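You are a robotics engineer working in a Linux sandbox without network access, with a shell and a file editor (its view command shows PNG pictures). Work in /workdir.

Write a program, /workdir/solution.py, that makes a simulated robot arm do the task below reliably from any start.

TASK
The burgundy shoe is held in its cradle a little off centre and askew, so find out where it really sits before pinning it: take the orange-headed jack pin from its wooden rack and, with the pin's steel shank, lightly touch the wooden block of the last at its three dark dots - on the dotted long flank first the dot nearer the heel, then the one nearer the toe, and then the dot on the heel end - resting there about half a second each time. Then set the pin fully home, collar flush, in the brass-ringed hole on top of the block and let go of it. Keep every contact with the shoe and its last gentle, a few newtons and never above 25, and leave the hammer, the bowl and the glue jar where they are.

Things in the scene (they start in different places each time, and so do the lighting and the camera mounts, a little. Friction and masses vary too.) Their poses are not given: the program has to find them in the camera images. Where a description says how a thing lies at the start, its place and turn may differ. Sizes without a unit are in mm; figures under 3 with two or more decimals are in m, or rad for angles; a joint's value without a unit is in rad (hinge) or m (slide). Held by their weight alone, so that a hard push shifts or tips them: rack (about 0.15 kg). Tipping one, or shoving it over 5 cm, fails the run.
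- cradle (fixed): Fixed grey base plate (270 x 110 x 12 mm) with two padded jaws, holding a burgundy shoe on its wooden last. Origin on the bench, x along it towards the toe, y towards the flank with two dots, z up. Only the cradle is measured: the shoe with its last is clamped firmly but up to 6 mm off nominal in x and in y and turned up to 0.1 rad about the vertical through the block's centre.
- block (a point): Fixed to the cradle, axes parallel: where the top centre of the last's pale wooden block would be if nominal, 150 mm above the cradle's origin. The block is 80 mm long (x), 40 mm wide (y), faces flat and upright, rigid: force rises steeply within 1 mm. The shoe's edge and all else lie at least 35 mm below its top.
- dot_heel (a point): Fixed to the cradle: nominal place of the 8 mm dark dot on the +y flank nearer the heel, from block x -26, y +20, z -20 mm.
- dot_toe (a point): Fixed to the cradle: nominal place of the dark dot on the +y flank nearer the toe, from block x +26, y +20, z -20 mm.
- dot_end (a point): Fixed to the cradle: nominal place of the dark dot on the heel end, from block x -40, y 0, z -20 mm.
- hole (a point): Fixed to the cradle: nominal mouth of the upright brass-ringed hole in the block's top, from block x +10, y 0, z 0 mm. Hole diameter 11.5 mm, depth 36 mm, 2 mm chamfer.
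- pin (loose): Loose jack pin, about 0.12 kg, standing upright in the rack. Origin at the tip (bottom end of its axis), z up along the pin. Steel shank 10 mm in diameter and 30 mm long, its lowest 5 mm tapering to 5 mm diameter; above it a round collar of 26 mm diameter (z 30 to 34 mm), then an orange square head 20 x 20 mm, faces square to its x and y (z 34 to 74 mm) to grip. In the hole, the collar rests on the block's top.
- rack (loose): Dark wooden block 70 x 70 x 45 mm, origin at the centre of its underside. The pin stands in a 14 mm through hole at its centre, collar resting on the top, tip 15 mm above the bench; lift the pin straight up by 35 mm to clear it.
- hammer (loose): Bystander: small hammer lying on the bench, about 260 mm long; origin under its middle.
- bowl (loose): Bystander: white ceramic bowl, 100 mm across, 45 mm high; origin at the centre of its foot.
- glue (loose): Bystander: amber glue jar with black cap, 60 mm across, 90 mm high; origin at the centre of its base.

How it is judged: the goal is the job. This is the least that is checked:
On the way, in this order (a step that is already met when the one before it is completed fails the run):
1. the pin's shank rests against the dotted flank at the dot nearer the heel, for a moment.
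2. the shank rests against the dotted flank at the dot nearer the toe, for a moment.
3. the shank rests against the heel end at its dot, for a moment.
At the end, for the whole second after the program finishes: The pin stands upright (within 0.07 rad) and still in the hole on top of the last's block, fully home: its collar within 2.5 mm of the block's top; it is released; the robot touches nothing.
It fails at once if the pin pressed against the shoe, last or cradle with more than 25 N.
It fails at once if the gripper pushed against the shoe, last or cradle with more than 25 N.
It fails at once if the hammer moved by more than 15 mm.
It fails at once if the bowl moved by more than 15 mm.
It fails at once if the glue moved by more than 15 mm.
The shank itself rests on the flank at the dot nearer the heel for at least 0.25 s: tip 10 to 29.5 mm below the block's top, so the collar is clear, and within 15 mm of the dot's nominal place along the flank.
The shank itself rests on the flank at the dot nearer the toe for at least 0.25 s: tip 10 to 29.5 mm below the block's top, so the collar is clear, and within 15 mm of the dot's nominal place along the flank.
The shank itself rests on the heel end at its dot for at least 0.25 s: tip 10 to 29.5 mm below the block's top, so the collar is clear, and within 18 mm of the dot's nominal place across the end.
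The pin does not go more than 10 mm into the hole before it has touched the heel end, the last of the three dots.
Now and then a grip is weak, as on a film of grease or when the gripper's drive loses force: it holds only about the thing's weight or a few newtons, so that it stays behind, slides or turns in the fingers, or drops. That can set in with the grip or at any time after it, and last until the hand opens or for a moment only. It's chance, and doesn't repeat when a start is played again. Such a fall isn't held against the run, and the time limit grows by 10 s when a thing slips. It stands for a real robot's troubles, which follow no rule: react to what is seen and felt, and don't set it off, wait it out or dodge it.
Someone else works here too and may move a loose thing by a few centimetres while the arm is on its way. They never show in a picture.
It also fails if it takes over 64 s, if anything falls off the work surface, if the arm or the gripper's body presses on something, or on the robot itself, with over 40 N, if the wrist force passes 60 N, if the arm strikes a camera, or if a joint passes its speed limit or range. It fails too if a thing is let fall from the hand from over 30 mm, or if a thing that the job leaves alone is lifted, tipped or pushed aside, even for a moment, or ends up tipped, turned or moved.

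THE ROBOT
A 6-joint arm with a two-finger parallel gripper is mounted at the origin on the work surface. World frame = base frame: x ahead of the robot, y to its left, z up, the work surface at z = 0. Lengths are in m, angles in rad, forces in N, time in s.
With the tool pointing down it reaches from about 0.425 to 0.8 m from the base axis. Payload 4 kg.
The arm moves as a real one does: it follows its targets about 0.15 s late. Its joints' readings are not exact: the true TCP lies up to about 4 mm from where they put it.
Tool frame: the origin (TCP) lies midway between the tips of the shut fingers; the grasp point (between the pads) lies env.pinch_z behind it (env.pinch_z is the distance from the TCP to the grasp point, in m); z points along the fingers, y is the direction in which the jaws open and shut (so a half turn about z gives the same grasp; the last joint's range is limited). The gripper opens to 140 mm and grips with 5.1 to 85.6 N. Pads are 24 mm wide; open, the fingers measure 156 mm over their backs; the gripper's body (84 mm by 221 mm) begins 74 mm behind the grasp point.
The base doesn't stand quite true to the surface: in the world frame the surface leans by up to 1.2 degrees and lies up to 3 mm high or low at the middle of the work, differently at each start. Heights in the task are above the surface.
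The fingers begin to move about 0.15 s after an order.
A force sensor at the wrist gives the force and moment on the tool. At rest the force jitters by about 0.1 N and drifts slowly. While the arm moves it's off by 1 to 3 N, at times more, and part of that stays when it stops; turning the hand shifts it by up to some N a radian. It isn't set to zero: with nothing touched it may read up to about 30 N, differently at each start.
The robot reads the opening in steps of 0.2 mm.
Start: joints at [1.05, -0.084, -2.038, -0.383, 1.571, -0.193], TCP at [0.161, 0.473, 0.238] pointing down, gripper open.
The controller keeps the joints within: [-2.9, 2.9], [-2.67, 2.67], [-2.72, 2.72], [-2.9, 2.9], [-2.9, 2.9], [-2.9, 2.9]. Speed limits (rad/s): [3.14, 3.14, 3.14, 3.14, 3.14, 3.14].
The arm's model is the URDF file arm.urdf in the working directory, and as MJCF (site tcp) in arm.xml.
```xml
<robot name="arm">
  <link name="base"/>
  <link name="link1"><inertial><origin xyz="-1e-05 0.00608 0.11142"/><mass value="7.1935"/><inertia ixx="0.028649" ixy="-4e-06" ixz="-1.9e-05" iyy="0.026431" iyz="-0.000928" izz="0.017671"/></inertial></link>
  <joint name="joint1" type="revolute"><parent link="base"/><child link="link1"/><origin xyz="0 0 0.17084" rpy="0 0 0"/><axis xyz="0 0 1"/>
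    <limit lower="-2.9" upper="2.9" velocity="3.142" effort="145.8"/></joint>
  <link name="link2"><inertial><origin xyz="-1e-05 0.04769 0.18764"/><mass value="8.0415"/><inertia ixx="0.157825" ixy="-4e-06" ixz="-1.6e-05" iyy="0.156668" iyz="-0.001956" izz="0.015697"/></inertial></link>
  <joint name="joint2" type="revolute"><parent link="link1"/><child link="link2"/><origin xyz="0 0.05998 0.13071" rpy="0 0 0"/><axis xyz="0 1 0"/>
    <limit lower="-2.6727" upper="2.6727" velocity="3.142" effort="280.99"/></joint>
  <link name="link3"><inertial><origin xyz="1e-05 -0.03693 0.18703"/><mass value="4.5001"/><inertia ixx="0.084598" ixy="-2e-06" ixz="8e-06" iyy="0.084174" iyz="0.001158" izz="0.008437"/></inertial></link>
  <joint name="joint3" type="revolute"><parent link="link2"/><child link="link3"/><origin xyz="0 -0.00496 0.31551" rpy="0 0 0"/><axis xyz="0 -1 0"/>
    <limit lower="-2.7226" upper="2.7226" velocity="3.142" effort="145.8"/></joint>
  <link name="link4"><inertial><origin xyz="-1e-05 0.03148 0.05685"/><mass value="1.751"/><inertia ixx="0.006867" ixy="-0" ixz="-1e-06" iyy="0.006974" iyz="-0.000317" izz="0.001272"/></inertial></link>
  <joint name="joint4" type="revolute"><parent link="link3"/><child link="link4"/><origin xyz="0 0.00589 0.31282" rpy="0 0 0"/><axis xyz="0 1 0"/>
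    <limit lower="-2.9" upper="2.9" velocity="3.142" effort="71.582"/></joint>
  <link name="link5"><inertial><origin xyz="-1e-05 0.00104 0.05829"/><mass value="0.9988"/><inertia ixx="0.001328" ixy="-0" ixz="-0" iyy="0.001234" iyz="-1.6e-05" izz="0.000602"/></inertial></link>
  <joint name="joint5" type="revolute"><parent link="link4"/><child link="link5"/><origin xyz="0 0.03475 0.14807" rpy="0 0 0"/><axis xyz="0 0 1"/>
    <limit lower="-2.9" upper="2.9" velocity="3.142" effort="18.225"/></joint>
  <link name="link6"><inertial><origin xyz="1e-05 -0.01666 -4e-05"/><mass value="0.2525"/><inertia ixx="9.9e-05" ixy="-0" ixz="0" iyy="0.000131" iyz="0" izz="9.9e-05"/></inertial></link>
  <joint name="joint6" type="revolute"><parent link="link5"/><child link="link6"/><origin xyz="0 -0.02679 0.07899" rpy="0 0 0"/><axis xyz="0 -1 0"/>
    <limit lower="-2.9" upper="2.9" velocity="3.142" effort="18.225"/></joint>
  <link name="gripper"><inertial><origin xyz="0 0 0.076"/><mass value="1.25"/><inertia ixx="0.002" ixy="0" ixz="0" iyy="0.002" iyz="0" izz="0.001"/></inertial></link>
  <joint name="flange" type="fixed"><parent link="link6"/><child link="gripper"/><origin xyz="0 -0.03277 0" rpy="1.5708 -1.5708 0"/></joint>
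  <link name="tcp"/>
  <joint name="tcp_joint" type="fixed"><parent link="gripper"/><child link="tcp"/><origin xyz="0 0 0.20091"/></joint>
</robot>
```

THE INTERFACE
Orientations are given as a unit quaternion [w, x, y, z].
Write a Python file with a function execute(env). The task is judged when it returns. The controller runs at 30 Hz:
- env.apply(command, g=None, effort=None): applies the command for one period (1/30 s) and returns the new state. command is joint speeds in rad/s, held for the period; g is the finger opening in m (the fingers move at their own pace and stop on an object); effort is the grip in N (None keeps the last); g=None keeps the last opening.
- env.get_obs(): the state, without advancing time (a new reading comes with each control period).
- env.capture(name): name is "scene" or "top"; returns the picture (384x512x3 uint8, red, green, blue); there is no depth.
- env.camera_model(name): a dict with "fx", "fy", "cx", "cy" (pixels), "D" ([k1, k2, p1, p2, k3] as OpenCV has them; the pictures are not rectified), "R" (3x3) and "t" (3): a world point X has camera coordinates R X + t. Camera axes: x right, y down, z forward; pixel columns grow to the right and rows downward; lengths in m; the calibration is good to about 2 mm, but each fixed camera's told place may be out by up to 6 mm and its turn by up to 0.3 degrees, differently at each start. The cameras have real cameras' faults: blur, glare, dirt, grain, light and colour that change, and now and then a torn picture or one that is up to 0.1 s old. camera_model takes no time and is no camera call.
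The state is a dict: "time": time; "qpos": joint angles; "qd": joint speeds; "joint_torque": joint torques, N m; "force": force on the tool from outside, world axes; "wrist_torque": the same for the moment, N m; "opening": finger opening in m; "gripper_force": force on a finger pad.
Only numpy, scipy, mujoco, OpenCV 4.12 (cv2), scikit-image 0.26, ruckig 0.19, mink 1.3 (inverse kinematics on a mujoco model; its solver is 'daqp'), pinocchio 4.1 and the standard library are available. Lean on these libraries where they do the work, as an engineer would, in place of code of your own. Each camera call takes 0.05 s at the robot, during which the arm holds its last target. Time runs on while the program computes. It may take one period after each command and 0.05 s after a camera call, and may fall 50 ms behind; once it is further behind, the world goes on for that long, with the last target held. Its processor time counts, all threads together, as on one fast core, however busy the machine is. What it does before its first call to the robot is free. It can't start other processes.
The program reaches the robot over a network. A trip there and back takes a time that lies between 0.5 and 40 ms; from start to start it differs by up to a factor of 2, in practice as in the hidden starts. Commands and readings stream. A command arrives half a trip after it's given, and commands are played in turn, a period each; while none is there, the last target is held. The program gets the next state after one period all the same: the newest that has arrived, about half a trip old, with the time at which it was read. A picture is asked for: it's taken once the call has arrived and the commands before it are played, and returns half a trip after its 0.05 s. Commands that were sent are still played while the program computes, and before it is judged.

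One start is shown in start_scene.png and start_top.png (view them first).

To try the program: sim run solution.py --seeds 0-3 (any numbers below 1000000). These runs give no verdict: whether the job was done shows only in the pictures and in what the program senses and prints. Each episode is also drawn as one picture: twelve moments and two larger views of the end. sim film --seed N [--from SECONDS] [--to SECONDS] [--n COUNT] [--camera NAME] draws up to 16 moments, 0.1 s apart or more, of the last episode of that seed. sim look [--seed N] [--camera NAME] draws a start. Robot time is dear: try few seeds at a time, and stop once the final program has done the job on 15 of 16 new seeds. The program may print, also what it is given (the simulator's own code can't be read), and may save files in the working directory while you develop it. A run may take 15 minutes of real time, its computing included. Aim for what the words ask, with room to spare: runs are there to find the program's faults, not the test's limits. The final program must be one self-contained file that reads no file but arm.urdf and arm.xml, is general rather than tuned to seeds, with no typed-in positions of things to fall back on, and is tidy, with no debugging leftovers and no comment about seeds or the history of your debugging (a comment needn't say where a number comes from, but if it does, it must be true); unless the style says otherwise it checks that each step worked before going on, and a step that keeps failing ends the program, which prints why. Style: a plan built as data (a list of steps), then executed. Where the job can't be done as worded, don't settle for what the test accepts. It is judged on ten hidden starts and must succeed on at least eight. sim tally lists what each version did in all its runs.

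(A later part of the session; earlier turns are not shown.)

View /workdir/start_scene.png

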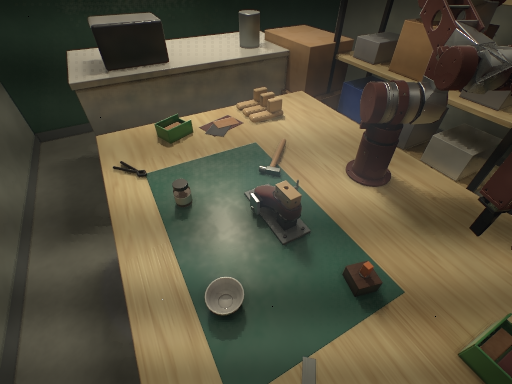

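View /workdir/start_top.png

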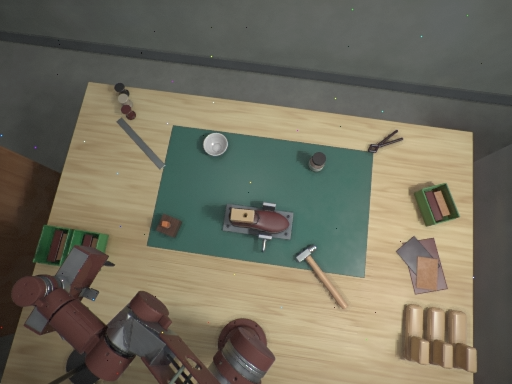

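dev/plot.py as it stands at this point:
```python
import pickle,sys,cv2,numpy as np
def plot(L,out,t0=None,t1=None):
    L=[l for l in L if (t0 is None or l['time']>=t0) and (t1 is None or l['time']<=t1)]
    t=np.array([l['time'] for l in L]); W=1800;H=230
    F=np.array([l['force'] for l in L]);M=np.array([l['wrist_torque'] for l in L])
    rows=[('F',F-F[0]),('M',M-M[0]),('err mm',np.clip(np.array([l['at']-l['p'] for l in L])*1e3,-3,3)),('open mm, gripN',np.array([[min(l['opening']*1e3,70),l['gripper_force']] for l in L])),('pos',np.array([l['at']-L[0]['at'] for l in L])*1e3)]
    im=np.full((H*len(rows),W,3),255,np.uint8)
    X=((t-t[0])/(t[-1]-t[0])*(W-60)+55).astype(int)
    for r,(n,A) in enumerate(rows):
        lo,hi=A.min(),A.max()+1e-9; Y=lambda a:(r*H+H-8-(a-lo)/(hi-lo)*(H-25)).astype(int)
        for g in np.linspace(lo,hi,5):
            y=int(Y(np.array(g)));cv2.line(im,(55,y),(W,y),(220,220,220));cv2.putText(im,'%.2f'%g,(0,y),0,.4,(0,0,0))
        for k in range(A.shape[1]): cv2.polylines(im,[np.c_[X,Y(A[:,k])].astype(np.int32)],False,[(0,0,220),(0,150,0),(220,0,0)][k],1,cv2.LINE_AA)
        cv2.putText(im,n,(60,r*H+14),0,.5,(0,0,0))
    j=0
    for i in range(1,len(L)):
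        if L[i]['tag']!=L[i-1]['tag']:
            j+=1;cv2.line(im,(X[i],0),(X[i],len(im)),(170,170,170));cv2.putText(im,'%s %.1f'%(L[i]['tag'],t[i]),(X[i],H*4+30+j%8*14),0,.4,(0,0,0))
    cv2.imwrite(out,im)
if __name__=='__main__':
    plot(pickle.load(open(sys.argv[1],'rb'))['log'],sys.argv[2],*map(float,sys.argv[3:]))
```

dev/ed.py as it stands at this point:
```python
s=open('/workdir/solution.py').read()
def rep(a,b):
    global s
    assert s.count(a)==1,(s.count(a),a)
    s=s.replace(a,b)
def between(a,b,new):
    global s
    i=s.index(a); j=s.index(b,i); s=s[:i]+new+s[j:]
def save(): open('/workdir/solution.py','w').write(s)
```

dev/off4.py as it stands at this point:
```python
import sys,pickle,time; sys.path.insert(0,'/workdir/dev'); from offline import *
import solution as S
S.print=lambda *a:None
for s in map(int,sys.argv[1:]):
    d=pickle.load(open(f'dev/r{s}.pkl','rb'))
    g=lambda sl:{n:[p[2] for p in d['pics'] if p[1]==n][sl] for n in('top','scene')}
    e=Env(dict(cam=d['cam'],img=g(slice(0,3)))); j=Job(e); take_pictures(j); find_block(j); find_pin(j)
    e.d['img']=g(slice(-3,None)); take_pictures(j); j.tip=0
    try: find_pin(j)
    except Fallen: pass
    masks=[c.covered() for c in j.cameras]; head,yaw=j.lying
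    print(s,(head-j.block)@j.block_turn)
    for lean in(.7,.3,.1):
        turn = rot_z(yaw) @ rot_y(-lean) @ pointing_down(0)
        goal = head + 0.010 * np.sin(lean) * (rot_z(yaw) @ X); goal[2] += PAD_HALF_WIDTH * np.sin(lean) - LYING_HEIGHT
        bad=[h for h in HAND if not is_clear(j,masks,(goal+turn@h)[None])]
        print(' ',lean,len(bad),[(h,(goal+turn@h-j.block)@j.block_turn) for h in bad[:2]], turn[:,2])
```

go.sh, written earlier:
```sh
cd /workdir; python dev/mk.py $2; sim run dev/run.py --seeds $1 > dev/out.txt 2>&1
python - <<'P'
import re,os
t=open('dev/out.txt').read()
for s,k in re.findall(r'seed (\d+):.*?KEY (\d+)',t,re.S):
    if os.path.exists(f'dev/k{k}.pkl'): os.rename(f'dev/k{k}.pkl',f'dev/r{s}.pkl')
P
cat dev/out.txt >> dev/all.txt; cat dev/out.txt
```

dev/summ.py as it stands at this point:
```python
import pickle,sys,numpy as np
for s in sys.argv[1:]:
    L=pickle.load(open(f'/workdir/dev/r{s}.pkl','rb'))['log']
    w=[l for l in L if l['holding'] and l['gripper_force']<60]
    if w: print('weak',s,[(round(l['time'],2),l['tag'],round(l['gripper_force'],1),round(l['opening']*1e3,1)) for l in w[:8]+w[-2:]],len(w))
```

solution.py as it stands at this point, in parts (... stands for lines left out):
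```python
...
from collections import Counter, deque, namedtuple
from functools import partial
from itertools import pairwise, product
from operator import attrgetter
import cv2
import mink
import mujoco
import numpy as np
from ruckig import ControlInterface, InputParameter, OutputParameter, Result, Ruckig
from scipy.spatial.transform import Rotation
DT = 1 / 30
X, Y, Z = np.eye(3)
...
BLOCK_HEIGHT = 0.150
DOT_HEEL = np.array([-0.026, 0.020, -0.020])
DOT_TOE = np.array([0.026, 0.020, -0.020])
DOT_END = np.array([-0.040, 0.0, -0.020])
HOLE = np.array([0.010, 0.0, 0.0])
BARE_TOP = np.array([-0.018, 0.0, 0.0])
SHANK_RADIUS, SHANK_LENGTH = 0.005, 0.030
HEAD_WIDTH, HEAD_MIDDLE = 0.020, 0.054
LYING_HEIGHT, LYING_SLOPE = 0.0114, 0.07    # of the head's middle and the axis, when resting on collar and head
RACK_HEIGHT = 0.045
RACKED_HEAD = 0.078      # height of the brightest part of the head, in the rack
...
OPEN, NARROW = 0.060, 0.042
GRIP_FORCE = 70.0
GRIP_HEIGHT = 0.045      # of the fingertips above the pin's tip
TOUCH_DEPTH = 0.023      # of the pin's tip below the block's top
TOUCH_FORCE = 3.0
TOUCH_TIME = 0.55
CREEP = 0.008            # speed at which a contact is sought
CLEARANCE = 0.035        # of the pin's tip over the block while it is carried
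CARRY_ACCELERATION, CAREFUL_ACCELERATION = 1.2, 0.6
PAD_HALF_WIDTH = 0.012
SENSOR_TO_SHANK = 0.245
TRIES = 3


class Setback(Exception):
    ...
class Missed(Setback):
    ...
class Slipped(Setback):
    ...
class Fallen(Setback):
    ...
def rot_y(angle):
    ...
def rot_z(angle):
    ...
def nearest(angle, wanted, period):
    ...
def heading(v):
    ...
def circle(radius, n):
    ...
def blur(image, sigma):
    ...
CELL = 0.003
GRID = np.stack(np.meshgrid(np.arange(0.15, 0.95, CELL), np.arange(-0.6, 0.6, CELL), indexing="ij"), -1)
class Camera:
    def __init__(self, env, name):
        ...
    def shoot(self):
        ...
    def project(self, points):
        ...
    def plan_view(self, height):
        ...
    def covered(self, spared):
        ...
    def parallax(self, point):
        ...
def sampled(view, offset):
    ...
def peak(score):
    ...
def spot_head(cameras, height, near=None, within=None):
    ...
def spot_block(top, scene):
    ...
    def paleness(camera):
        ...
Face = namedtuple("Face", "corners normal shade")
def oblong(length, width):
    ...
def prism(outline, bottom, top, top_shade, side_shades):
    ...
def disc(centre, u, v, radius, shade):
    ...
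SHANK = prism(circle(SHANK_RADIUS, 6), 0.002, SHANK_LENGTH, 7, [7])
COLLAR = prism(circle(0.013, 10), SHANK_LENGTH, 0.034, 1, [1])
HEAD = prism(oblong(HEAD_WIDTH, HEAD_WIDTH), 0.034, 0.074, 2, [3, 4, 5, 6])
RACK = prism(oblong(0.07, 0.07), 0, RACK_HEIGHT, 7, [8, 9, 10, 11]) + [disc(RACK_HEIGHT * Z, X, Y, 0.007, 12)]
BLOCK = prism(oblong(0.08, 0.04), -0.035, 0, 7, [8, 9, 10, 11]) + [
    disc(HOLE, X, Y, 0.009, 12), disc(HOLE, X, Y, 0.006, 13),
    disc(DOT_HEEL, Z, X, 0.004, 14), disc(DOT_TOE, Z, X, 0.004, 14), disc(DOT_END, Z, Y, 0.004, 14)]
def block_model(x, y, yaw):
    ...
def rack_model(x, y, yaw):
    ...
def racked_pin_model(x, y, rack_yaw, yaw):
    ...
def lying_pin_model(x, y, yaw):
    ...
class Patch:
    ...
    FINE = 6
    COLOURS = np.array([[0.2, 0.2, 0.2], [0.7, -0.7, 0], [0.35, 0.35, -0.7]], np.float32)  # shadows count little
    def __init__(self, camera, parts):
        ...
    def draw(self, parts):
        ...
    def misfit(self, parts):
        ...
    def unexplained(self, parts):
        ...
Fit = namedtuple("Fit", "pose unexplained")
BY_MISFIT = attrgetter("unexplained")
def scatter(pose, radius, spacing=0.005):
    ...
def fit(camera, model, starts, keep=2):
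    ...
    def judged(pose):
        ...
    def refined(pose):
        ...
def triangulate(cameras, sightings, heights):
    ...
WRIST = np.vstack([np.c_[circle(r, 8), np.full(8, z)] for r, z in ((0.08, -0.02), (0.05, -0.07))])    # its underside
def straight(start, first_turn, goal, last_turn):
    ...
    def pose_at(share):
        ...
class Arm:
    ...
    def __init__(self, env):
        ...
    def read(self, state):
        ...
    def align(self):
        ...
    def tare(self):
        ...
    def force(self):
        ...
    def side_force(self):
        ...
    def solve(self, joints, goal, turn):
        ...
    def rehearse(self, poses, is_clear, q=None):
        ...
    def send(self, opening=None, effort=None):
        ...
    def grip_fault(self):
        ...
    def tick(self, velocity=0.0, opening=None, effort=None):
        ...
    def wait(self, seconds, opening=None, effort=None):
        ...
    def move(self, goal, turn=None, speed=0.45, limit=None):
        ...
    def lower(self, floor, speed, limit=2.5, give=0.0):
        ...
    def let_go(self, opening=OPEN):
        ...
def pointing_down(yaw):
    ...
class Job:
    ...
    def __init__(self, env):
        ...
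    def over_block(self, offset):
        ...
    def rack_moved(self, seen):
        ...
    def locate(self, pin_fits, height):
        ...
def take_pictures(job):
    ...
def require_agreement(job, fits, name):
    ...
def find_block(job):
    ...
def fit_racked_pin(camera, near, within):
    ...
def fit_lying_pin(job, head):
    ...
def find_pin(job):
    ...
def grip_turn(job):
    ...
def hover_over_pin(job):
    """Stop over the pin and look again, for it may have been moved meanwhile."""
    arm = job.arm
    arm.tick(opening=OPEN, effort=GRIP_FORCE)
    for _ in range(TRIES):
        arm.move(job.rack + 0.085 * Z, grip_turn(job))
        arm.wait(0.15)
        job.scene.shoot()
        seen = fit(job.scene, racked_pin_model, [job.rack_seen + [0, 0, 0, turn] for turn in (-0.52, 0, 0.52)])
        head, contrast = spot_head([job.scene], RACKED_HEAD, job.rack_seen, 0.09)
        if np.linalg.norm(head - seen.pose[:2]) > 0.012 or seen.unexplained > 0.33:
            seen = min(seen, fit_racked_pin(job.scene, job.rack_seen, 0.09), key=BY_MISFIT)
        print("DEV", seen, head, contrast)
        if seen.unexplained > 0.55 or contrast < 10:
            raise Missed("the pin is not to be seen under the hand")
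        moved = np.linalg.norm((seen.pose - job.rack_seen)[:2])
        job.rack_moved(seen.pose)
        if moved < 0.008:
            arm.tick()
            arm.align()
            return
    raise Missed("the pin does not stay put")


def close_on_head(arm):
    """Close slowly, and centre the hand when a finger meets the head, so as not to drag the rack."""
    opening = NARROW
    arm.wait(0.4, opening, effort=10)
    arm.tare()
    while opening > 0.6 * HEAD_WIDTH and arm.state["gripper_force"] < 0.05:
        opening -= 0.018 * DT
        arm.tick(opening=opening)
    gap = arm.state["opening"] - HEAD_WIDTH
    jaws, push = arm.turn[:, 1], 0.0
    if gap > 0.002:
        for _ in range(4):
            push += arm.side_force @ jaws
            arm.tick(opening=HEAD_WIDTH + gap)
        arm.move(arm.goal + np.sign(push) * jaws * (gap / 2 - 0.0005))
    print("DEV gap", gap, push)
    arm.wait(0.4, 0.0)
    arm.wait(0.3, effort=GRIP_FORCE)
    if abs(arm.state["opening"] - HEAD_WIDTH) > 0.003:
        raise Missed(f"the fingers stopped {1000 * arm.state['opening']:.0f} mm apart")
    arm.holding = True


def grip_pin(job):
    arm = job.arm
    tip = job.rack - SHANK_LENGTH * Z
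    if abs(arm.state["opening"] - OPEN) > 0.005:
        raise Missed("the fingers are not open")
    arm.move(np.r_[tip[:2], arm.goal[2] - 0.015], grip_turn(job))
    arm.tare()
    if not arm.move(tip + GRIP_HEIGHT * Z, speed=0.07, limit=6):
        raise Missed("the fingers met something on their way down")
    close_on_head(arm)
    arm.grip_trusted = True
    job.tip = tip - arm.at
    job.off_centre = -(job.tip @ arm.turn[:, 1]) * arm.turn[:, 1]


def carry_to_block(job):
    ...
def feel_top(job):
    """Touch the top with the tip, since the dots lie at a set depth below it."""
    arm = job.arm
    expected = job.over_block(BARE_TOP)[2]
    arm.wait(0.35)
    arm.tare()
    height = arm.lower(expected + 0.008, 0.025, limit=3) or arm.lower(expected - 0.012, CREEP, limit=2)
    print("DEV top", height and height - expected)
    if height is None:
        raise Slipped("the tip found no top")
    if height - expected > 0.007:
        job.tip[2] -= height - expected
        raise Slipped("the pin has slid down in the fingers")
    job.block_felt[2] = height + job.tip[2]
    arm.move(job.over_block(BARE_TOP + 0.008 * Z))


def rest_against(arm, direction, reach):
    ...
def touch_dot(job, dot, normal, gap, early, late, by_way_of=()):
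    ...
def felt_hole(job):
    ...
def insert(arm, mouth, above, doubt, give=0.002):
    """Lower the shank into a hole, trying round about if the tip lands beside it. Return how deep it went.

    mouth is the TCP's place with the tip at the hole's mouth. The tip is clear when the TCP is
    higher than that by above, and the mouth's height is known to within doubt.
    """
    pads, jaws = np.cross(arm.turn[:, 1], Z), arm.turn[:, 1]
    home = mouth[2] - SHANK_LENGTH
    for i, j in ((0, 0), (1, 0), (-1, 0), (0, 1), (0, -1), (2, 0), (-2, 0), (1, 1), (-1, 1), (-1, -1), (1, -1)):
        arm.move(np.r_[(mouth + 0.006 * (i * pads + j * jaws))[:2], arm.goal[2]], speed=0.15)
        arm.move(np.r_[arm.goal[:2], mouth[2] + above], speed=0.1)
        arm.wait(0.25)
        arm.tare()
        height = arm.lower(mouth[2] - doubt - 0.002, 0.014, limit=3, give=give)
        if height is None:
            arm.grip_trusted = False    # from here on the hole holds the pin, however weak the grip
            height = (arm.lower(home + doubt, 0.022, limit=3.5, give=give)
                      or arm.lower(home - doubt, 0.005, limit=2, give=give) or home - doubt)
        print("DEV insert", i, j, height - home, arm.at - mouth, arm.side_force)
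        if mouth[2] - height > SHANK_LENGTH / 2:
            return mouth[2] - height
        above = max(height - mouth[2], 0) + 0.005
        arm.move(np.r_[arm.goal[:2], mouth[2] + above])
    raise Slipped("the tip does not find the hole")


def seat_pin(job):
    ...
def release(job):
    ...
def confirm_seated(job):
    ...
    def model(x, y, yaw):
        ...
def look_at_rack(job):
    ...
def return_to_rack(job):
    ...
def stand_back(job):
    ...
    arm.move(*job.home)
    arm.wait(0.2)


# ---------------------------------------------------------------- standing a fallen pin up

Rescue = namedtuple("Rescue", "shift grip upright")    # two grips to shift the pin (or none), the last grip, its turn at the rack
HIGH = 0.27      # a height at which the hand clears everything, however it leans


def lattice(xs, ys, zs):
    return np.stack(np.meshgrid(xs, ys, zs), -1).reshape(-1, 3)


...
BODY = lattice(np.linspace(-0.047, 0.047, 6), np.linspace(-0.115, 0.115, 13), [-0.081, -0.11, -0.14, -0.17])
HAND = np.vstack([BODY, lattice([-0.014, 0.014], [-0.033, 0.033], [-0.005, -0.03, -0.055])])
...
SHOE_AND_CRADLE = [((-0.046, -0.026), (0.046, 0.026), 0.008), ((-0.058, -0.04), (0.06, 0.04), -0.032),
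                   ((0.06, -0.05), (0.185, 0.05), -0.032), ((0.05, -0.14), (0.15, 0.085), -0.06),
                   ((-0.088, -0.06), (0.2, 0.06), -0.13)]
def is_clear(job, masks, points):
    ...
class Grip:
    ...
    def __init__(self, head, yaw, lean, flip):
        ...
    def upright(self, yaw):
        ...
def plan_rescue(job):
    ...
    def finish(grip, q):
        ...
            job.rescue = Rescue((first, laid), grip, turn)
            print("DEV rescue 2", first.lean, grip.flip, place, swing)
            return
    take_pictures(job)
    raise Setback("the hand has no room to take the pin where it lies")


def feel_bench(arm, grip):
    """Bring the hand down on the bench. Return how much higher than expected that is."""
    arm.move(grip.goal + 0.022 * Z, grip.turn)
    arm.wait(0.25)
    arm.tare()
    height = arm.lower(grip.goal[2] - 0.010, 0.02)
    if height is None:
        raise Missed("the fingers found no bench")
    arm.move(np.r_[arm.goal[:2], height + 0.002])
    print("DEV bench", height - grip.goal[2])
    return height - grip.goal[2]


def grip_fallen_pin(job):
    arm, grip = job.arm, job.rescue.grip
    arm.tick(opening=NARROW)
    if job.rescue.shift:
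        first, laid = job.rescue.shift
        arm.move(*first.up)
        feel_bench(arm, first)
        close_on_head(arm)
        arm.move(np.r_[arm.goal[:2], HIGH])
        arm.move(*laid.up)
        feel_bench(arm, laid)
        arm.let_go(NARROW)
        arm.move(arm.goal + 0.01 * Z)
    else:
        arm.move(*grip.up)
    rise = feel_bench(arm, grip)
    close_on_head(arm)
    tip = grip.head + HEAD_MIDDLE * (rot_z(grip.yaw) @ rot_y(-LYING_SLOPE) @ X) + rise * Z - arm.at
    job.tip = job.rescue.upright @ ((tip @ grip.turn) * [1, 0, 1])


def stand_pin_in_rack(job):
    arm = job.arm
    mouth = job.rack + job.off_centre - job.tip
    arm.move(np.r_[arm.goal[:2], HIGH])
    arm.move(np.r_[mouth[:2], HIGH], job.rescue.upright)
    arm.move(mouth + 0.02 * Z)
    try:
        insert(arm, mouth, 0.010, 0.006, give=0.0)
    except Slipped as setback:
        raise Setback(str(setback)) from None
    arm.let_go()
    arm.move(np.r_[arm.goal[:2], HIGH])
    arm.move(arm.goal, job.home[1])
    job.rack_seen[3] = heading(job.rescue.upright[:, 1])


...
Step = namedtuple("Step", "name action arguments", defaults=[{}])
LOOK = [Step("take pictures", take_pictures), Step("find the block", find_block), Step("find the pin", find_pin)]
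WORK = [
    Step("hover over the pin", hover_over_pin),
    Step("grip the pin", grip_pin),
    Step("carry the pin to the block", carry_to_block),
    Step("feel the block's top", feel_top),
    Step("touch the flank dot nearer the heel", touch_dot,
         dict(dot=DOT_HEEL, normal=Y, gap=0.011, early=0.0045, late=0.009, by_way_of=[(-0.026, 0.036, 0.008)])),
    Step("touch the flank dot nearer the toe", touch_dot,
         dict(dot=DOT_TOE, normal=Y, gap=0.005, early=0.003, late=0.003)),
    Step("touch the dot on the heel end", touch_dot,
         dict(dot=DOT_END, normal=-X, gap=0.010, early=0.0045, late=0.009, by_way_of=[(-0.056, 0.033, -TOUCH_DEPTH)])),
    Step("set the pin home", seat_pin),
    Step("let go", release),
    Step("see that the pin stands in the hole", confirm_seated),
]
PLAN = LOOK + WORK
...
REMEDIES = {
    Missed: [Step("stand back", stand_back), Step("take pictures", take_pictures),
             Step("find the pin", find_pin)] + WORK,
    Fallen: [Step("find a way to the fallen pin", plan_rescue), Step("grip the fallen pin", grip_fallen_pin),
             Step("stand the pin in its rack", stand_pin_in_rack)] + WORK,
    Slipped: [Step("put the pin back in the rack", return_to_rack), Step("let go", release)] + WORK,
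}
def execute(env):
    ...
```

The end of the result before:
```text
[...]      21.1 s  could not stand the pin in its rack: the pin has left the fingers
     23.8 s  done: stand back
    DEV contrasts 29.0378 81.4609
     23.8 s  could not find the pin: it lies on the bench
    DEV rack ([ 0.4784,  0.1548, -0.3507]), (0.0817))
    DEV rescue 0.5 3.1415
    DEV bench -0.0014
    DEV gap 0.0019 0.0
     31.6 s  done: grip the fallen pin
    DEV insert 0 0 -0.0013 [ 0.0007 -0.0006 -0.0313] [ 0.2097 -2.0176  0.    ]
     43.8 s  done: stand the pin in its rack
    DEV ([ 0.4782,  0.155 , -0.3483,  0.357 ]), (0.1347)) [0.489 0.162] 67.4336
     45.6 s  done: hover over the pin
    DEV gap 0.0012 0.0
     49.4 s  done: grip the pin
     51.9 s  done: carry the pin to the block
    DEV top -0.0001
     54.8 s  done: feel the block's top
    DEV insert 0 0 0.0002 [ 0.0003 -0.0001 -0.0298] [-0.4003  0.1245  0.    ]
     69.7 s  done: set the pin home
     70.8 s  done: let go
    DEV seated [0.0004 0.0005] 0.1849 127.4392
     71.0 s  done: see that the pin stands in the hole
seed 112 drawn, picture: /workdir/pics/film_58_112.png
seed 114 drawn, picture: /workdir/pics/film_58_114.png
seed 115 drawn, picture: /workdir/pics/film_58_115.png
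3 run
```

```bash
cd /workdir; python dev/plot.py dev/r115.pkl dev/a.png 12 46
```

View /workdir/dev/a.png

```bash
cd /workdir; sim film --seed 115 --from 26 --to 44 --n 12
```

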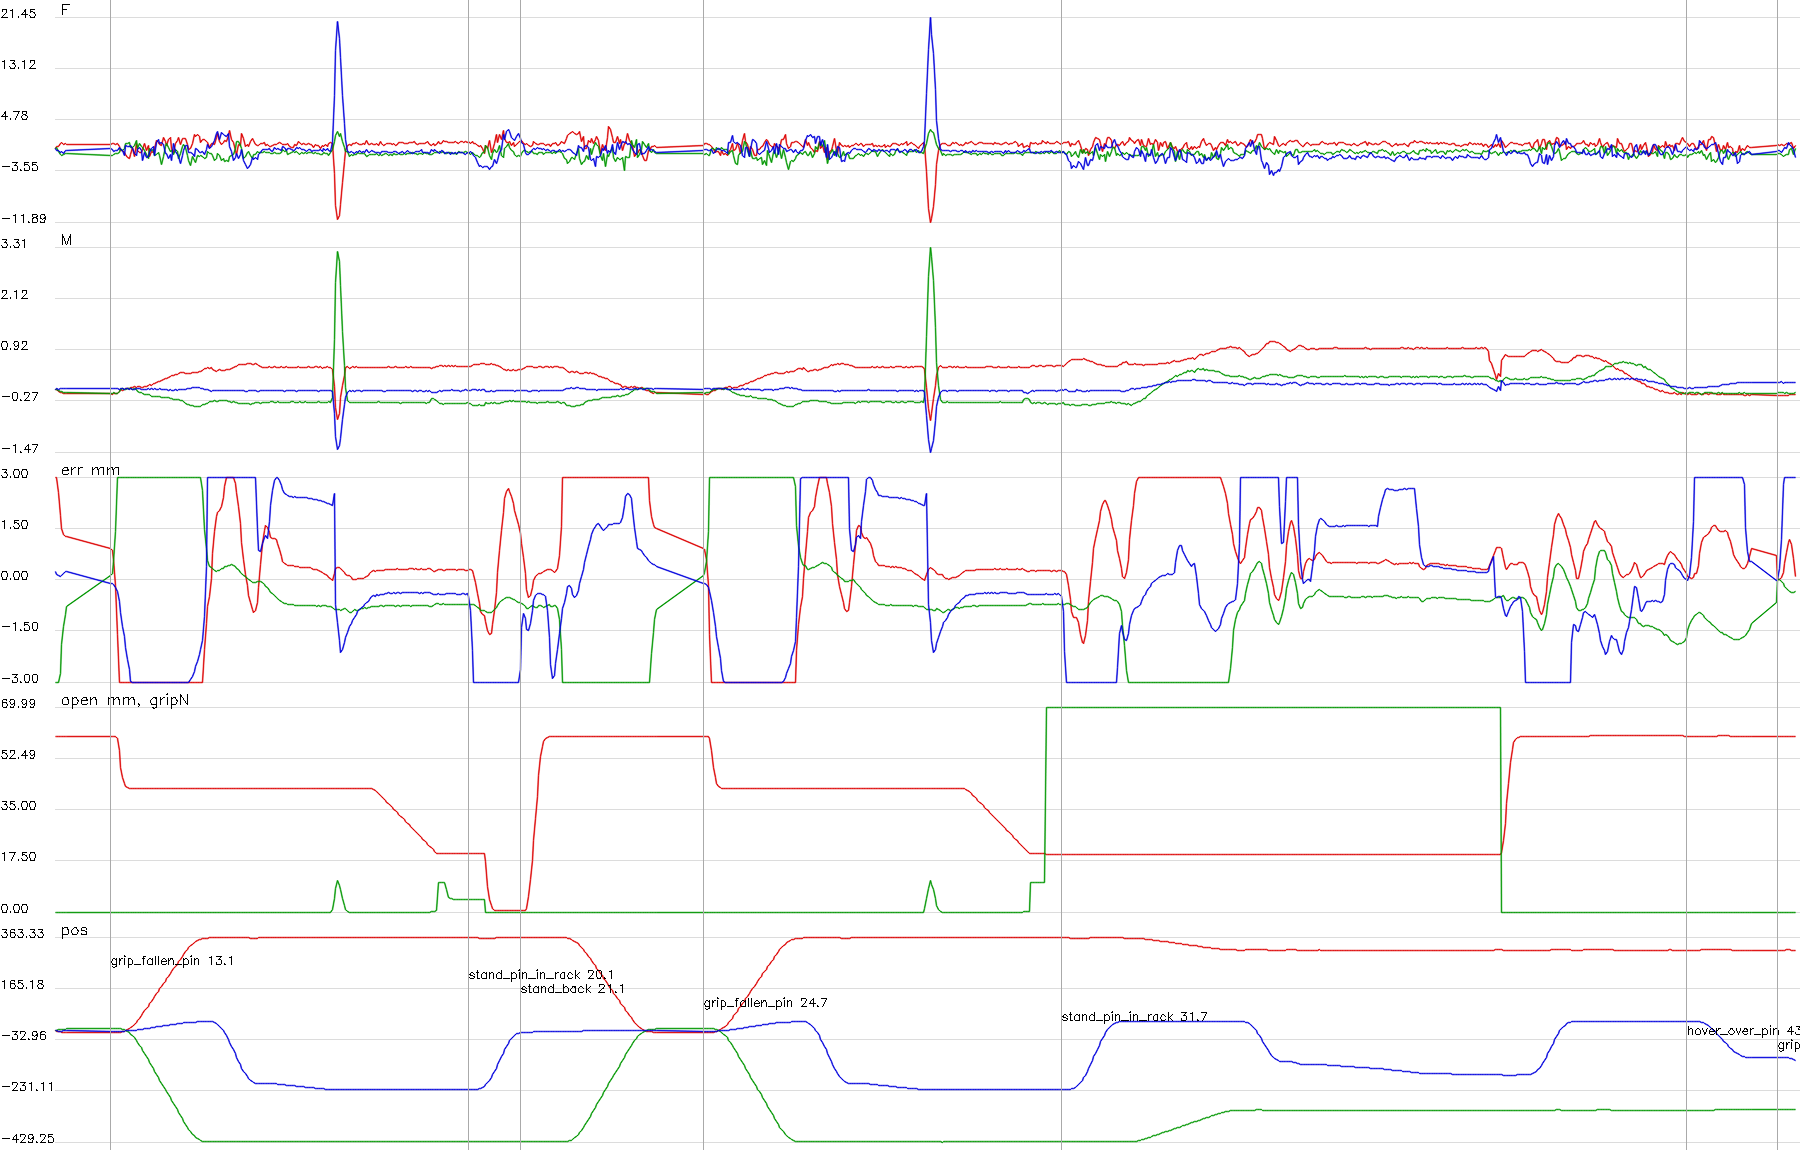

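```text
picture: /workdir/pics/part_0_115.png
```

View /workdir/pics/part_0_115.png

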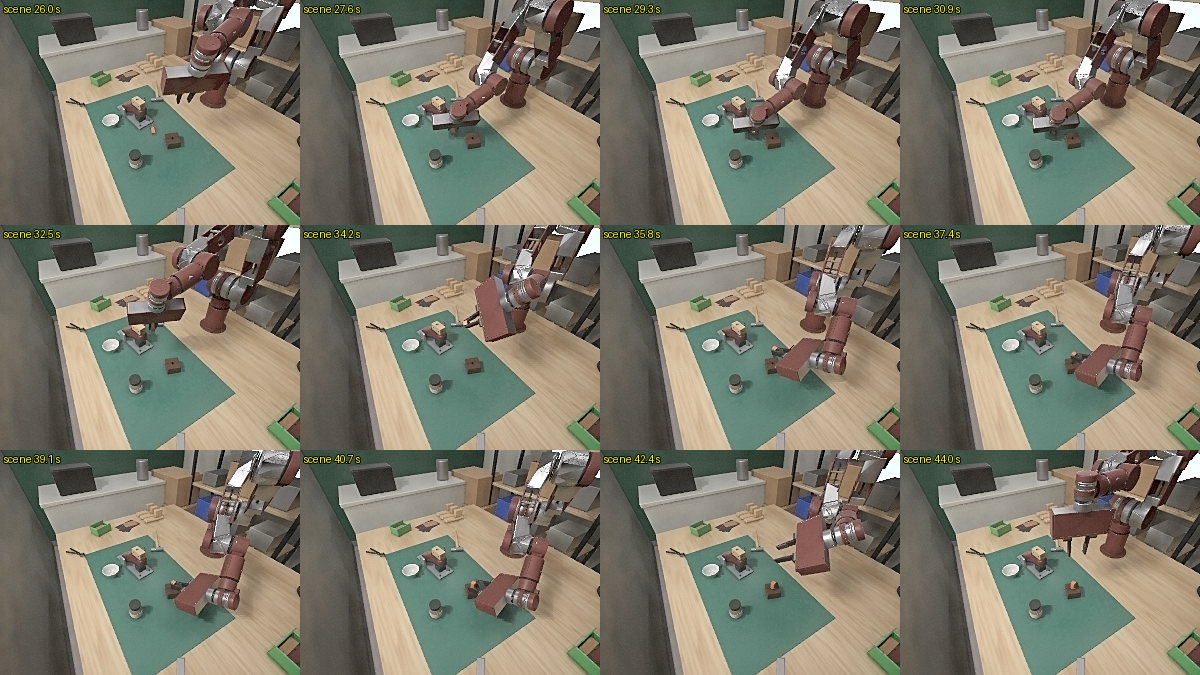

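```bash
cd /workdir; cat > dev/e6.py <<'E'
from ed import *
rep('''    arm.move(grip.goal + 0.022 * Z, grip.turn)
''','''    arm.move(grip.goal + 0.025 * Z, grip.turn)
    arm.move(grip.goal + 0.009 * Z, speed=0.06)
''')
rep("arm.lower(grip.goal[2] - 0.010, 0.02)","arm.lower(grip.goal[2] - 0.010, CREEP, limit=2)")
rep("arm.lower(expected + 0.008, 0.025, limit=3)","arm.lower(expected + 0.006, 0.018, limit=2.5)")
rep("arm.lower(home + doubt, 0.022, limit=3.5,","arm.lower(home + doubt, 0.015, limit=3,")
rep("CLEARANCE = 0.035 ","CLEARANCE = 0.030 ")
rep("TRIES = 3","TRIES = 4")
rep('''    arm.wait(0.4, 0.0)
    arm.wait(0.3, effort=GRIP_FORCE)
    if abs(arm.state["opening"] - HEAD_WIDTH) > 0.003:
        raise Missed(f"the fingers stopped {1000 * arm.state['opening']:.0f} mm apart")
    arm.holding = True
''','''    for _ in range(TRIES):
        arm.wait(0.4, 0.0, effort=10)
        arm.wait(0.3, effort=GRIP_FORCE)
        if abs(arm.state["opening"] - HEAD_WIDTH) > 0.003:
            raise Missed(f"the fingers stopped {1000 * arm.state['opening']:.0f} mm apart")
        if arm.state["gripper_force"] > GRIP_FORCE / 2:
            arm.holding = True
            return
        print("The grip is weak: gripping afresh.")
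        arm.let_go(NARROW)
    raise Missed("the grip stays weak")
''')
rep("arm.move(np.r_[mouth[:2], HIGH], job.rescue.upright)","arm.move(np.r_[mouth[:2], HIGH], job.rescue.upright, speed=0.35)")
rep("arm.move(arm.goal, job.home[1])","arm.move(arm.goal, job.home[1], speed=0.35)")
save()
E
PYTHONPATH=dev python dev/e6.py
python - <<'E'
import pickle,cv2,numpy as np
T=[]
for s in range(24):
    d=pickle.load(open(f'/workdir/dev/r{s}.pkl','rb'))
    S=[p[2] for p in d['pics'] if p[1]=='scene']
    g=lambda i:cv2.equalizeHist(np.median(i,0).astype(np.uint8)[110:350,150:450,0].copy())
    a,b=g(S[:3]),g(S[-3:]);T.append(np.dstack([a,a,b]))
cv2.imwrite('/workdir/dev/b.png',np.vstack([np.hstack(T[i*6:i*6+6]) for i in range(4)]))
E
```

View /workdir/dev/b.png

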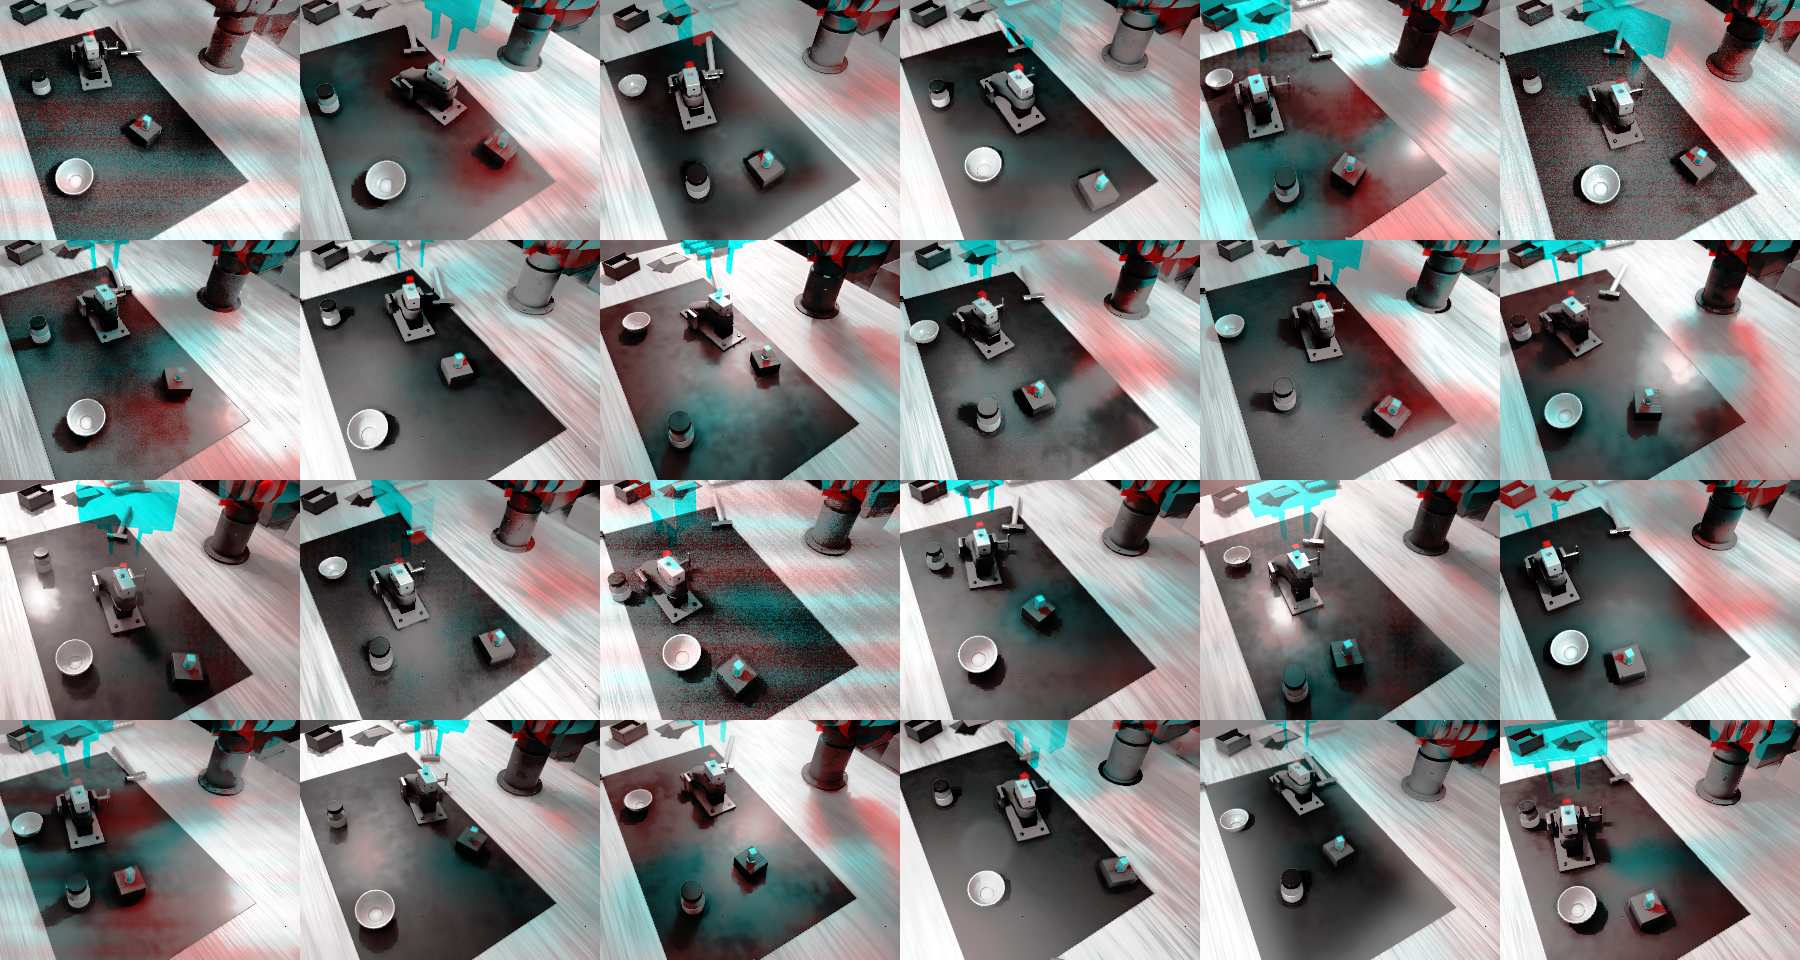

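```bash
cd /workdir; cat > dev/inj_mv.py <<'E'

_n=[0]
def _fp(job):
    find_pin(job)
    r=np.random.default_rng(int(abs(job.top.t[1])*1e7)); a=r.uniform(0,6.28); d=0.045*np.array([np.cos(a),np.sin(a)]); print('DEV shift',d)
    job.rack[:2]+=d; job.rack_seen[:2]+=d; job.rack_seen[2:]+=0.3
PLAN[2]=Step('find the pin (then falsified)',_fp)
_send=Arm.send; _st={}
def _snd(self,opening=None,effort=None):
    t=self.state['time']
    if self.grip_trusted and 't' not in _st: _st['t']=t+3
    on='t' in _st and t>_st['t'] and not _st.get('done')
    if on and opening: _st['done']=True; on=False
    _send(self,opening,5.1 if on else effort)
    if on: self.state=dict(self.state,gripper_force=70.)
Arm.send=_snd
E
F='KEY\|DEV yaw\|evidence\|take pic\|DEV the\|done: find\|DEV gap\|drawn'
bash dev/go.sh 120-122 dev/inj_mv.py | grep -v "$F" | sed -E 's/([0-9]\.[0-9]{4})[0-9]+/\1/g'; bash dev/go.sh 114,116 dev/inj_drop.py | grep -v "$F\|DEV give\|surprise" | sed -E 's/([0-9]\.[0-9]{4})[0-9]+/\1/g'
```

```text
seed 120: ran (49.48 s, 1.36 s of it while the program computed)
  peaks (forces smoothed over 0.04 s; joint_speed as a share of its limit): {'wrist_N': 4.36, 'joint_speed': 0.5}
  printed:
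    DEV shift [0.0042 0.0448]
    DEV ([ 0.5667,  0.3303, -0.4754, -0.4126]), (0.2620)) [0.567 0.33 ] 38.9973
    DEV ([ 0.5666,  0.3304, -0.4789, -0.461 ]), (0.2141)) [0.567 0.33 ] 34.7415
      5.1 s  done: hover over the pin
      9.3 s  done: grip the pin
     12.0 s  done: carry the pin to the block
     12.2 s  could not feel the block's top: the grip has weakened
    DEV rack ([ 0.5659,  0.3304, -0.4776]), (0.1583))
    DEV insert 0 0 0.0027 [ 0.0003 -0.0001 -0.0272] [-0.3928 -0.0675  0.    ]
     19.4 s  done: put the pin back in the rack
     20.6 s  done: let go
    DEV ([ 0.5663,  0.3304, -0.4767, -0.4933]), (0.1999)) [0.564 0.333] 33.9920
     21.3 s  done: hover over the pin
     25.0 s  done: grip the pin
     27.8 s  done: carry the pin to the block
    DEV top -0.0010
     30.8 s  done: feel the block's top
    DEV give 0.0001 3.7121
    DEV surprise -0.0001
     35.0 s  done: touch the flank dot nearer the heel
    DEV give 0.0001 3.9372
    DEV surprise -0.0003
     37.7 s  done: touch the flank dot nearer the toe
    DEV give 0.0002 4.0622
    DEV surprise -0.0045
     42.2 s  done: touch the dot on the heel end
    DEV insert 0 0 0.0003 [ 0.0003 -0.     -0.0297] [-0.4832  0.1253  0.    ]
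     46.7 s  done: set the pin home
     47.8 s  done: let go
    DEV seated [0.001  0.0019] 0.2114 122.4871
     48.0 s  done: see that the pin stands in the hole
seed 121: ran (31.51 s, 1.43 s of it while the program computed)
  peaks (forces smoothed over 0.04 s; joint_speed as a share of its limit): {'wrist_N': 4.84, 'joint_speed': 0.37}
  printed:
    DEV shift [-0.0324 -0.0313]
    DEV ([0.4214, 0.2479, 0.2797, 0.5138]), (0.1398)) [0.432 0.255] 72.8965
    DEV ([0.4212, 0.2478, 0.2774, 0.5072]), (0.1320)) [0.432 0.255] 71.8930
      4.4 s  done: hover over the pin
      8.2 s  done: grip the pin
     10.8 s  done: carry the pin to the block
    DEV top -0.0002
     13.7 s  done: feel the block's top
    DEV give 0.0006 2.6009
    DEV surprise -0.0005
     17.9 s  done: touch the flank dot nearer the heel
    DEV give 0.0007 2.6544
    DEV surprise -0.0005
     20.7 s  done: touch the flank dot nearer the toe
    DEV give 0.0003 4.1476
    DEV surprise -0.0022
     24.9 s  done: touch the dot on the heel end
    DEV insert 0 0 0.0049 [ 0.0007 -0.0002 -0.025 ] [-0.9015  0.4909  0.    ]
    The pin stopped 5 mm short; its weight should take it home.
     28.7 s  done: set the pin home
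     29.9 s  done: let go
    DEV seated [ 0.0003 -0.0006] 0.1785 93.1598
     30.1 s  done: see that the pin stands in the hole
seed 122: ran (32.13 s, 1.31 s of it while the program computed)
  peaks (forces smoothed over 0.04 s; joint_speed as a share of its limit): {'wrist_N': 3.68, 'joint_speed': 0.5}
  printed:
    DEV shift [-0.0389  0.0226]
    DEV ([ 0.4377,  0.255 , -0.4748, -0.4278]), (0.1357)) [0.435 0.252] 69.5091
    DEV ([ 0.4377,  0.2549, -0.4736, -0.4373]), (0.1422)) [0.435 0.252] 69.0079
      5.0 s  done: hover over the pin
      8.6 s  done: grip the pin
     11.4 s  done: carry the pin to the block
    DEV top 0.0023
     14.0 s  done: feel the block's top
    DEV give 0.0003 3.5901
    DEV surprise -0.0001
     18.1 s  done: touch the flank dot nearer the heel
    DEV give 0.0003 3.5416
    DEV surprise -2.7082e-05
     20.8 s  done: touch the flank dot nearer the toe
    DEV give 0.0013 2.5002
    DEV surprise -3.7989e-05
     24.7 s  done: touch the dot on the heel end
    DEV insert 0 0 0.0006 [ 0.0001 -0.0017 -0.0294] [-0.5782  0.102   0.    ]
     29.3 s  done: set the pin home
     30.5 s  done: let go
    DEV seated [-0.0008 -0.0006] 0.1533 117.8566
     30.7 s  done: see that the pin stands in the hole
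3 run
seed 114: stopped at 64.00 s: out of time (64.0 s, 0.88 s of it while the program computed)
  peaks (forces smoothed over 0.04 s; joint_speed as a share of its limit): {'wrist_N': 8.02, 'joint_speed': 0.57}
  printed:
    DEV ([ 0.5345,  0.253 , -0.3452, -0.4221]), (0.1253)) [0.534 0.258] 64.0105
      2.7 s  done: hover over the pin
      6.5 s  done: grip the pin
    DEV drop after 1.7822
      9.2 s  could not carry the pin to the block: the pin has left the fingers
     12.4 s  done: stand back
    DEV contrasts 25.9275 104.9369
     12.4 s  could not find the pin: it lies on the bench
    DEV rack ([ 0.5336,  0.2526, -0.3425]), (0.0886))
    DEV rescue 2 -0.3 0 [0.4906 0.3689 0.0094] -1.9
    DEV bench 0.0005
    The grip is weak: gripping afresh.
    DEV bench -0.0013
    DEV bench -0.0037
     35.6 s  done: grip the fallen pin
    DEV insert 0 0 -4.8748e-05 [ 0.0007 -0.0007 -0.03  ] [-1.1533  1.6338  0.    ]
     47.7 s  done: stand the pin in its rack
    DEV ([ 0.5333,  0.2523, -0.3471, -2.6186]), (0.1131)) [0.531 0.249] 61.6991
     49.1 s  done: hover over the pin
     52.8 s  done: grip the pin
     55.6 s  done: carry the pin to the block
    DEV top 0.0018
     58.1 s  done: feel the block's top
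     62.4 s  done: touch the flank dot nearer the heel
seed 116: ran (16.88 s, 1.39 s of it while the program computed)
  peaks (forces smoothed over 0.04 s; joint_speed as a share of its limit): {'wrist_N': 3.19, 'joint_speed': 0.32}
  printed:
    DEV ([ 0.5278,  0.3148, -0.1848, -0.5024]), (0.1719)) [0.45  0.312] 48.4240
      3.4 s  done: hover over the pin
    The grip is weak: gripping afresh.
      8.1 s  done: grip the pin
    DEV drop after 1.7357
     10.5 s  could not carry the pin to the block: the pin has left the fingers
     13.3 s  done: stand back
    DEV contrasts 17.7630 101.5243
     13.3 s  could not find the pin: it lies on the bench
    DEV rack ([ 0.5273,  0.3147, -0.1821]), (0.1154))
     13.3 s  could not find a way to the fallen pin: the hand has no room to take the pin where it lies
    DEV rack ([ 0.5272,  0.3146, -0.1821]), (0.1005))
     13.3 s  could not find a way to the fallen pin: the hand has no room to take the pin where it lies
    DEV rack ([ 0.5271,  0.3146, -0.1804]), (0.0981))
     13.3 s  could not find a way to the fallen pin: the hand has no room to take the pin where it lies
    DEV rack ([ 0.5272,  0.3146, -0.1797]), (0.0940))
     13.3 s  could not find a way to the fallen pin: the hand has no room to take the pin where it lies
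    Giving up: 'find a way to the fallen pin' failed 4 times.
2 run
```

```bash
cd /workdir; cat > dev/e7.py <<'E'
from ed import *
between("def feel_bench","    tip = grip.head",'''def feel_bench(arm, grip, clearance):
    """Bring the hand down to just over the bench. Return how much higher than expected that is."""
    arm.move(grip.goal + clearance * Z, grip.turn, speed=0.08)
    arm.wait(0.25)
    arm.tare()
    height = arm.lower(grip.goal[2] - 0.010, CREEP, limit=2)
    if height is None:
        raise Missed("the fingers found no bench")
    arm.move(np.r_[arm.goal[:2], height + 0.002])
    print("DEV bench", height - grip.goal[2])
    return height - grip.goal[2]


def grip_fallen_pin(job):
    arm, grip = job.arm, job.rescue.grip
    first, laid = job.rescue.shift or (grip, None)
    arm.tick(opening=NARROW)
    arm.move(*first.up)
    arm.move(first.goal + 0.025 * Z)
    rise = feel_bench(arm, first, 0.008)
    centre_on_head(arm)
    squeeze(arm)
    if laid:
        arm.move(*first.up)
        arm.move(*laid.up)
        arm.move(laid.goal + (rise + 0.008) * Z)
        arm.let_go(NARROW)
        arm.move(grip.goal + (rise + 0.008) * Z, grip.turn)
        rise = feel_bench(arm, grip, rise + 0.004)
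        squeeze(arm)
''')
rep("def close_on_head(arm):","def centre_on_head(arm):")
rep('''    print("DEV gap", gap, push)
''','''    print("DEV gap", gap, push)


def squeeze(arm):
''')
rep("    close_on_head(arm)\n    arm.grip_trusted","    centre_on_head(arm)\n    squeeze(arm)\n    arm.grip_trusted")
rep("HIGH = 0.27 ","HIGH = 0.22 ")
rep("insert(arm, mouth, 0.010, 0.006, give=0.0)","insert(arm, mouth, 0.009, 0.003, give=0.0)")
rep("    arm.move(mouth + 0.02 * Z)\n","    arm.move(mouth + 0.015 * Z)\n")
save()
E
PYTHONPATH=dev python dev/e7.py; sed -i 's/c.covered()/c.covered(j.lying[0]+np.outer([-.02,.05],rot_z(j.lying[1])@X))/' dev/off4.py;  OMP_NUM_THREADS=1 python dev/off4.py 116 112; bash dev/go.sh 114,117,118 dev/inj_drop.py | grep -v 'KEY\|DEV yaw\|evidence\|take pic\|DEV the\|done: find\|DEV gap\|drawn\|DEV give\|surprise' | sed -E 's/([0-9]\.[0-9]{4})[0-9]+/\1/g'
```

```text
116 [-0.0497  0.1256 -0.1387]
  0.7 56 [(array([ 0.0282, -0.115 , -0.081 ]), array([-0.1587,  0.1696, -0.0623])), (array([ 0.047, -0.115, -0.081]), array([-0.1507,  0.1816, -0.0502]))] [ 0.5915 -0.2552 -0.7648]
  0.3 37 [(array([-0.0094, -0.115 , -0.081 ]), array([-0.1619,  0.1648, -0.072 ])), (array([ 0.0094, -0.115 , -0.081 ]), array([-0.1519,  0.1798, -0.0664]))] [ 0.2713 -0.1171 -0.9553]
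  0.1 22 [(array([-0.0094, -0.115 , -0.081 ]), array([-0.1544,  0.1761, -0.0693])), (array([ 0.0094, -0.115 , -0.081 ]), array([-0.1439,  0.1916, -0.0674]))] [ 0.0917 -0.0396 -0.995 ]
112 [-0.1156 -0.0065 -0.1385]
  0.7 2 [(array([ 0.047 , -0.0958, -0.081 ]), array([-0.0312,  0.0397, -0.05  ])), (array([ 0.047 , -0.0767, -0.081 ]), array([-0.0488,  0.0323, -0.05  ]))] [-0.6288 -0.1401 -0.7648]
  0.3 16 [(array([ 0.0282, -0.115 , -0.081 ]), array([-0.0074,  0.0327, -0.0607])), (array([ 0.047, -0.115, -0.081]), array([-0.0004,  0.0161, -0.0551]))] [-0.2884 -0.0643 -0.9553]
  0.1 30 [(array([ 0.0094, -0.115 , -0.081 ]), array([-0.0088,  0.0361, -0.0672])), (array([ 0.0094, -0.115 , -0.11  ]), array([-0.0099,  0.0388, -0.0383]))] [-0.0974 -0.0217 -0.995 ]
seed 114: stopped at 64.00 s: out of time (64.0 s, 1.31 s of it while the program computed)
  peaks (forces smoothed over 0.04 s; joint_speed as a share of its limit): {'wrist_N': 6.08, 'joint_speed': 0.8}
  printed:
    DEV ([ 0.5345,  0.2531, -0.3448, -0.4253]), (0.1257)) [0.534 0.255] 62.3545
      3.0 s  done: hover over the pin
      6.8 s  done: grip the pin
    DEV drop after 1.7822
      9.5 s  could not carry the pin to the block: the pin has left the fingers
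     12.6 s  done: stand back
    DEV contrasts 14.8128 87.7071
     12.6 s  could not find the pin: it lies on the bench
    DEV rack ([ 0.5337,  0.2526, -0.344 ]), (0.0880))
    DEV rescue 2 0.3 0 [0.4907 0.369  0.0097] -1.9
    DEV bench 0.0011
    DEV bench -0.0039
     28.0 s  done: grip the fallen pin
    DEV insert 0 0 0.0044 [ 0.0006 -0.0006 -0.0255] [-1.8043  2.4849  0.    ]
     38.6 s  done: stand the pin in its rack
    DEV ([ 0.5331,  0.2523, -0.3506, -2.5605]), (0.1177)) [0.531 0.249] 62.3747
     40.1 s  done: hover over the pin
    The grip is weak: gripping afresh.
     45.1 s  done: grip the pin
     47.8 s  done: carry the pin to the block
    DEV top 0.0021
     50.3 s  done: feel the block's top
     54.7 s  done: touch the flank dot nearer the heel
     57.4 s  done: touch the flank dot nearer the toe
     61.1 s  done: touch the dot on the heel end
seed 117: ran (64.1 s, 1.1 s of it while the program computed)
  peaks (forces smoothed over 0.04 s; joint_speed as a share of its limit): {'wrist_N': 12.15, 'joint_speed': 0.51}
  printed:
    DEV ([0.3446, 0.2964, 0.366 , 0.5619]), (0.2196)) [0.339 0.291] 49.6434
      2.4 s  done: hover over the pin
      6.1 s  done: grip the pin
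    DEV drop after 1.9628
      8.7 s  done: carry the pin to the block
      8.8 s  could not feel the block's top: the pin has left the fingers
     11.6 s  done: stand back
    DEV contrasts 48.5503 95.9852
     11.6 s  could not find the pin: it lies on the bench
    DEV rack ([0.345 , 0.2965, 0.3679]), (0.1467))
    DEV rescue 2 0.3 0 [0.3904 0.4246 0.0124] 1.9
    DEV bench 0.0029
    DEV bench 0.0066
     24.9 s  done: grip the fallen pin
    DEV insert 0 0 -0.0009 [ 0.0003 -0.0008 -0.0309] [ 0.8685 -1.6171  0.    ]
     35.4 s  done: stand the pin in its rack
    DEV ([0.3434, 0.2951, 0.3615, 0.6409]), (0.2223)) [0.339 0.291] 51.5994
     36.7 s  done: hover over the pin
     40.2 s  done: grip the pin
     42.9 s  done: carry the pin to the block
    DEV top -0.0007
     45.8 s  done: feel the block's top
     49.9 s  done: touch the flank dot nearer the heel
     52.6 s  done: touch the flank dot nearer the toe
     56.7 s  done: touch the dot on the heel end
    DEV insert 0 0 -0.0003 [ 0.0002  0.     -0.0304] [-0.6379  0.1418  0.    ]
     61.3 s  done: set the pin home
     62.5 s  done: let go
    DEV seated [-0.0008 -0.0006] 0.2871 59.4566
     62.6 s  done: see that the pin stands in the hole
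seed 118: ran (15.77 s, 1.46 s of it while the program computed)
  peaks (forces smoothed over 0.04 s; joint_speed as a share of its limit): {'wrist_N': 2.91, 'joint_speed': 0.32}
  printed:
    DEV ([ 0.5042,  0.3369, -0.4256, -0.4171]), (0.1868)) [0.426 0.336] 69.2162
      3.2 s  done: hover over the pin
      6.9 s  done: grip the pin
    DEV drop after 1.6468
      9.3 s  could not carry the pin to the block: the pin has left the fingers
     12.0 s  done: stand back
    DEV contrasts 26.1463 88.4370
     12.0 s  could not find the pin: it lies on the bench
    DEV rack ([ 0.504 ,  0.3369, -0.4241]), (0.0826))
     12.0 s  could not find a way to the fallen pin: the hand has no room to take the pin where it lies
    DEV rack ([ 0.504 ,  0.3369, -0.4241]), (0.0833))
     12.0 s  could not find a way to the fallen pin: the hand has no room to take the pin where it lies
    DEV rack ([ 0.504 ,  0.3369, -0.4238]), (0.0830))
     12.0 s  could not find a way to the fallen pin: the hand has no room to take the pin where it lies
    DEV rack ([ 0.5041,  0.3369, -0.4242]), (0.0871))
     12.0 s  could not find a way to the fallen pin: the hand has no room to take the pin where it lies
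    Giving up: 'find a way to the fallen pin' failed 4 times.
3 run
```

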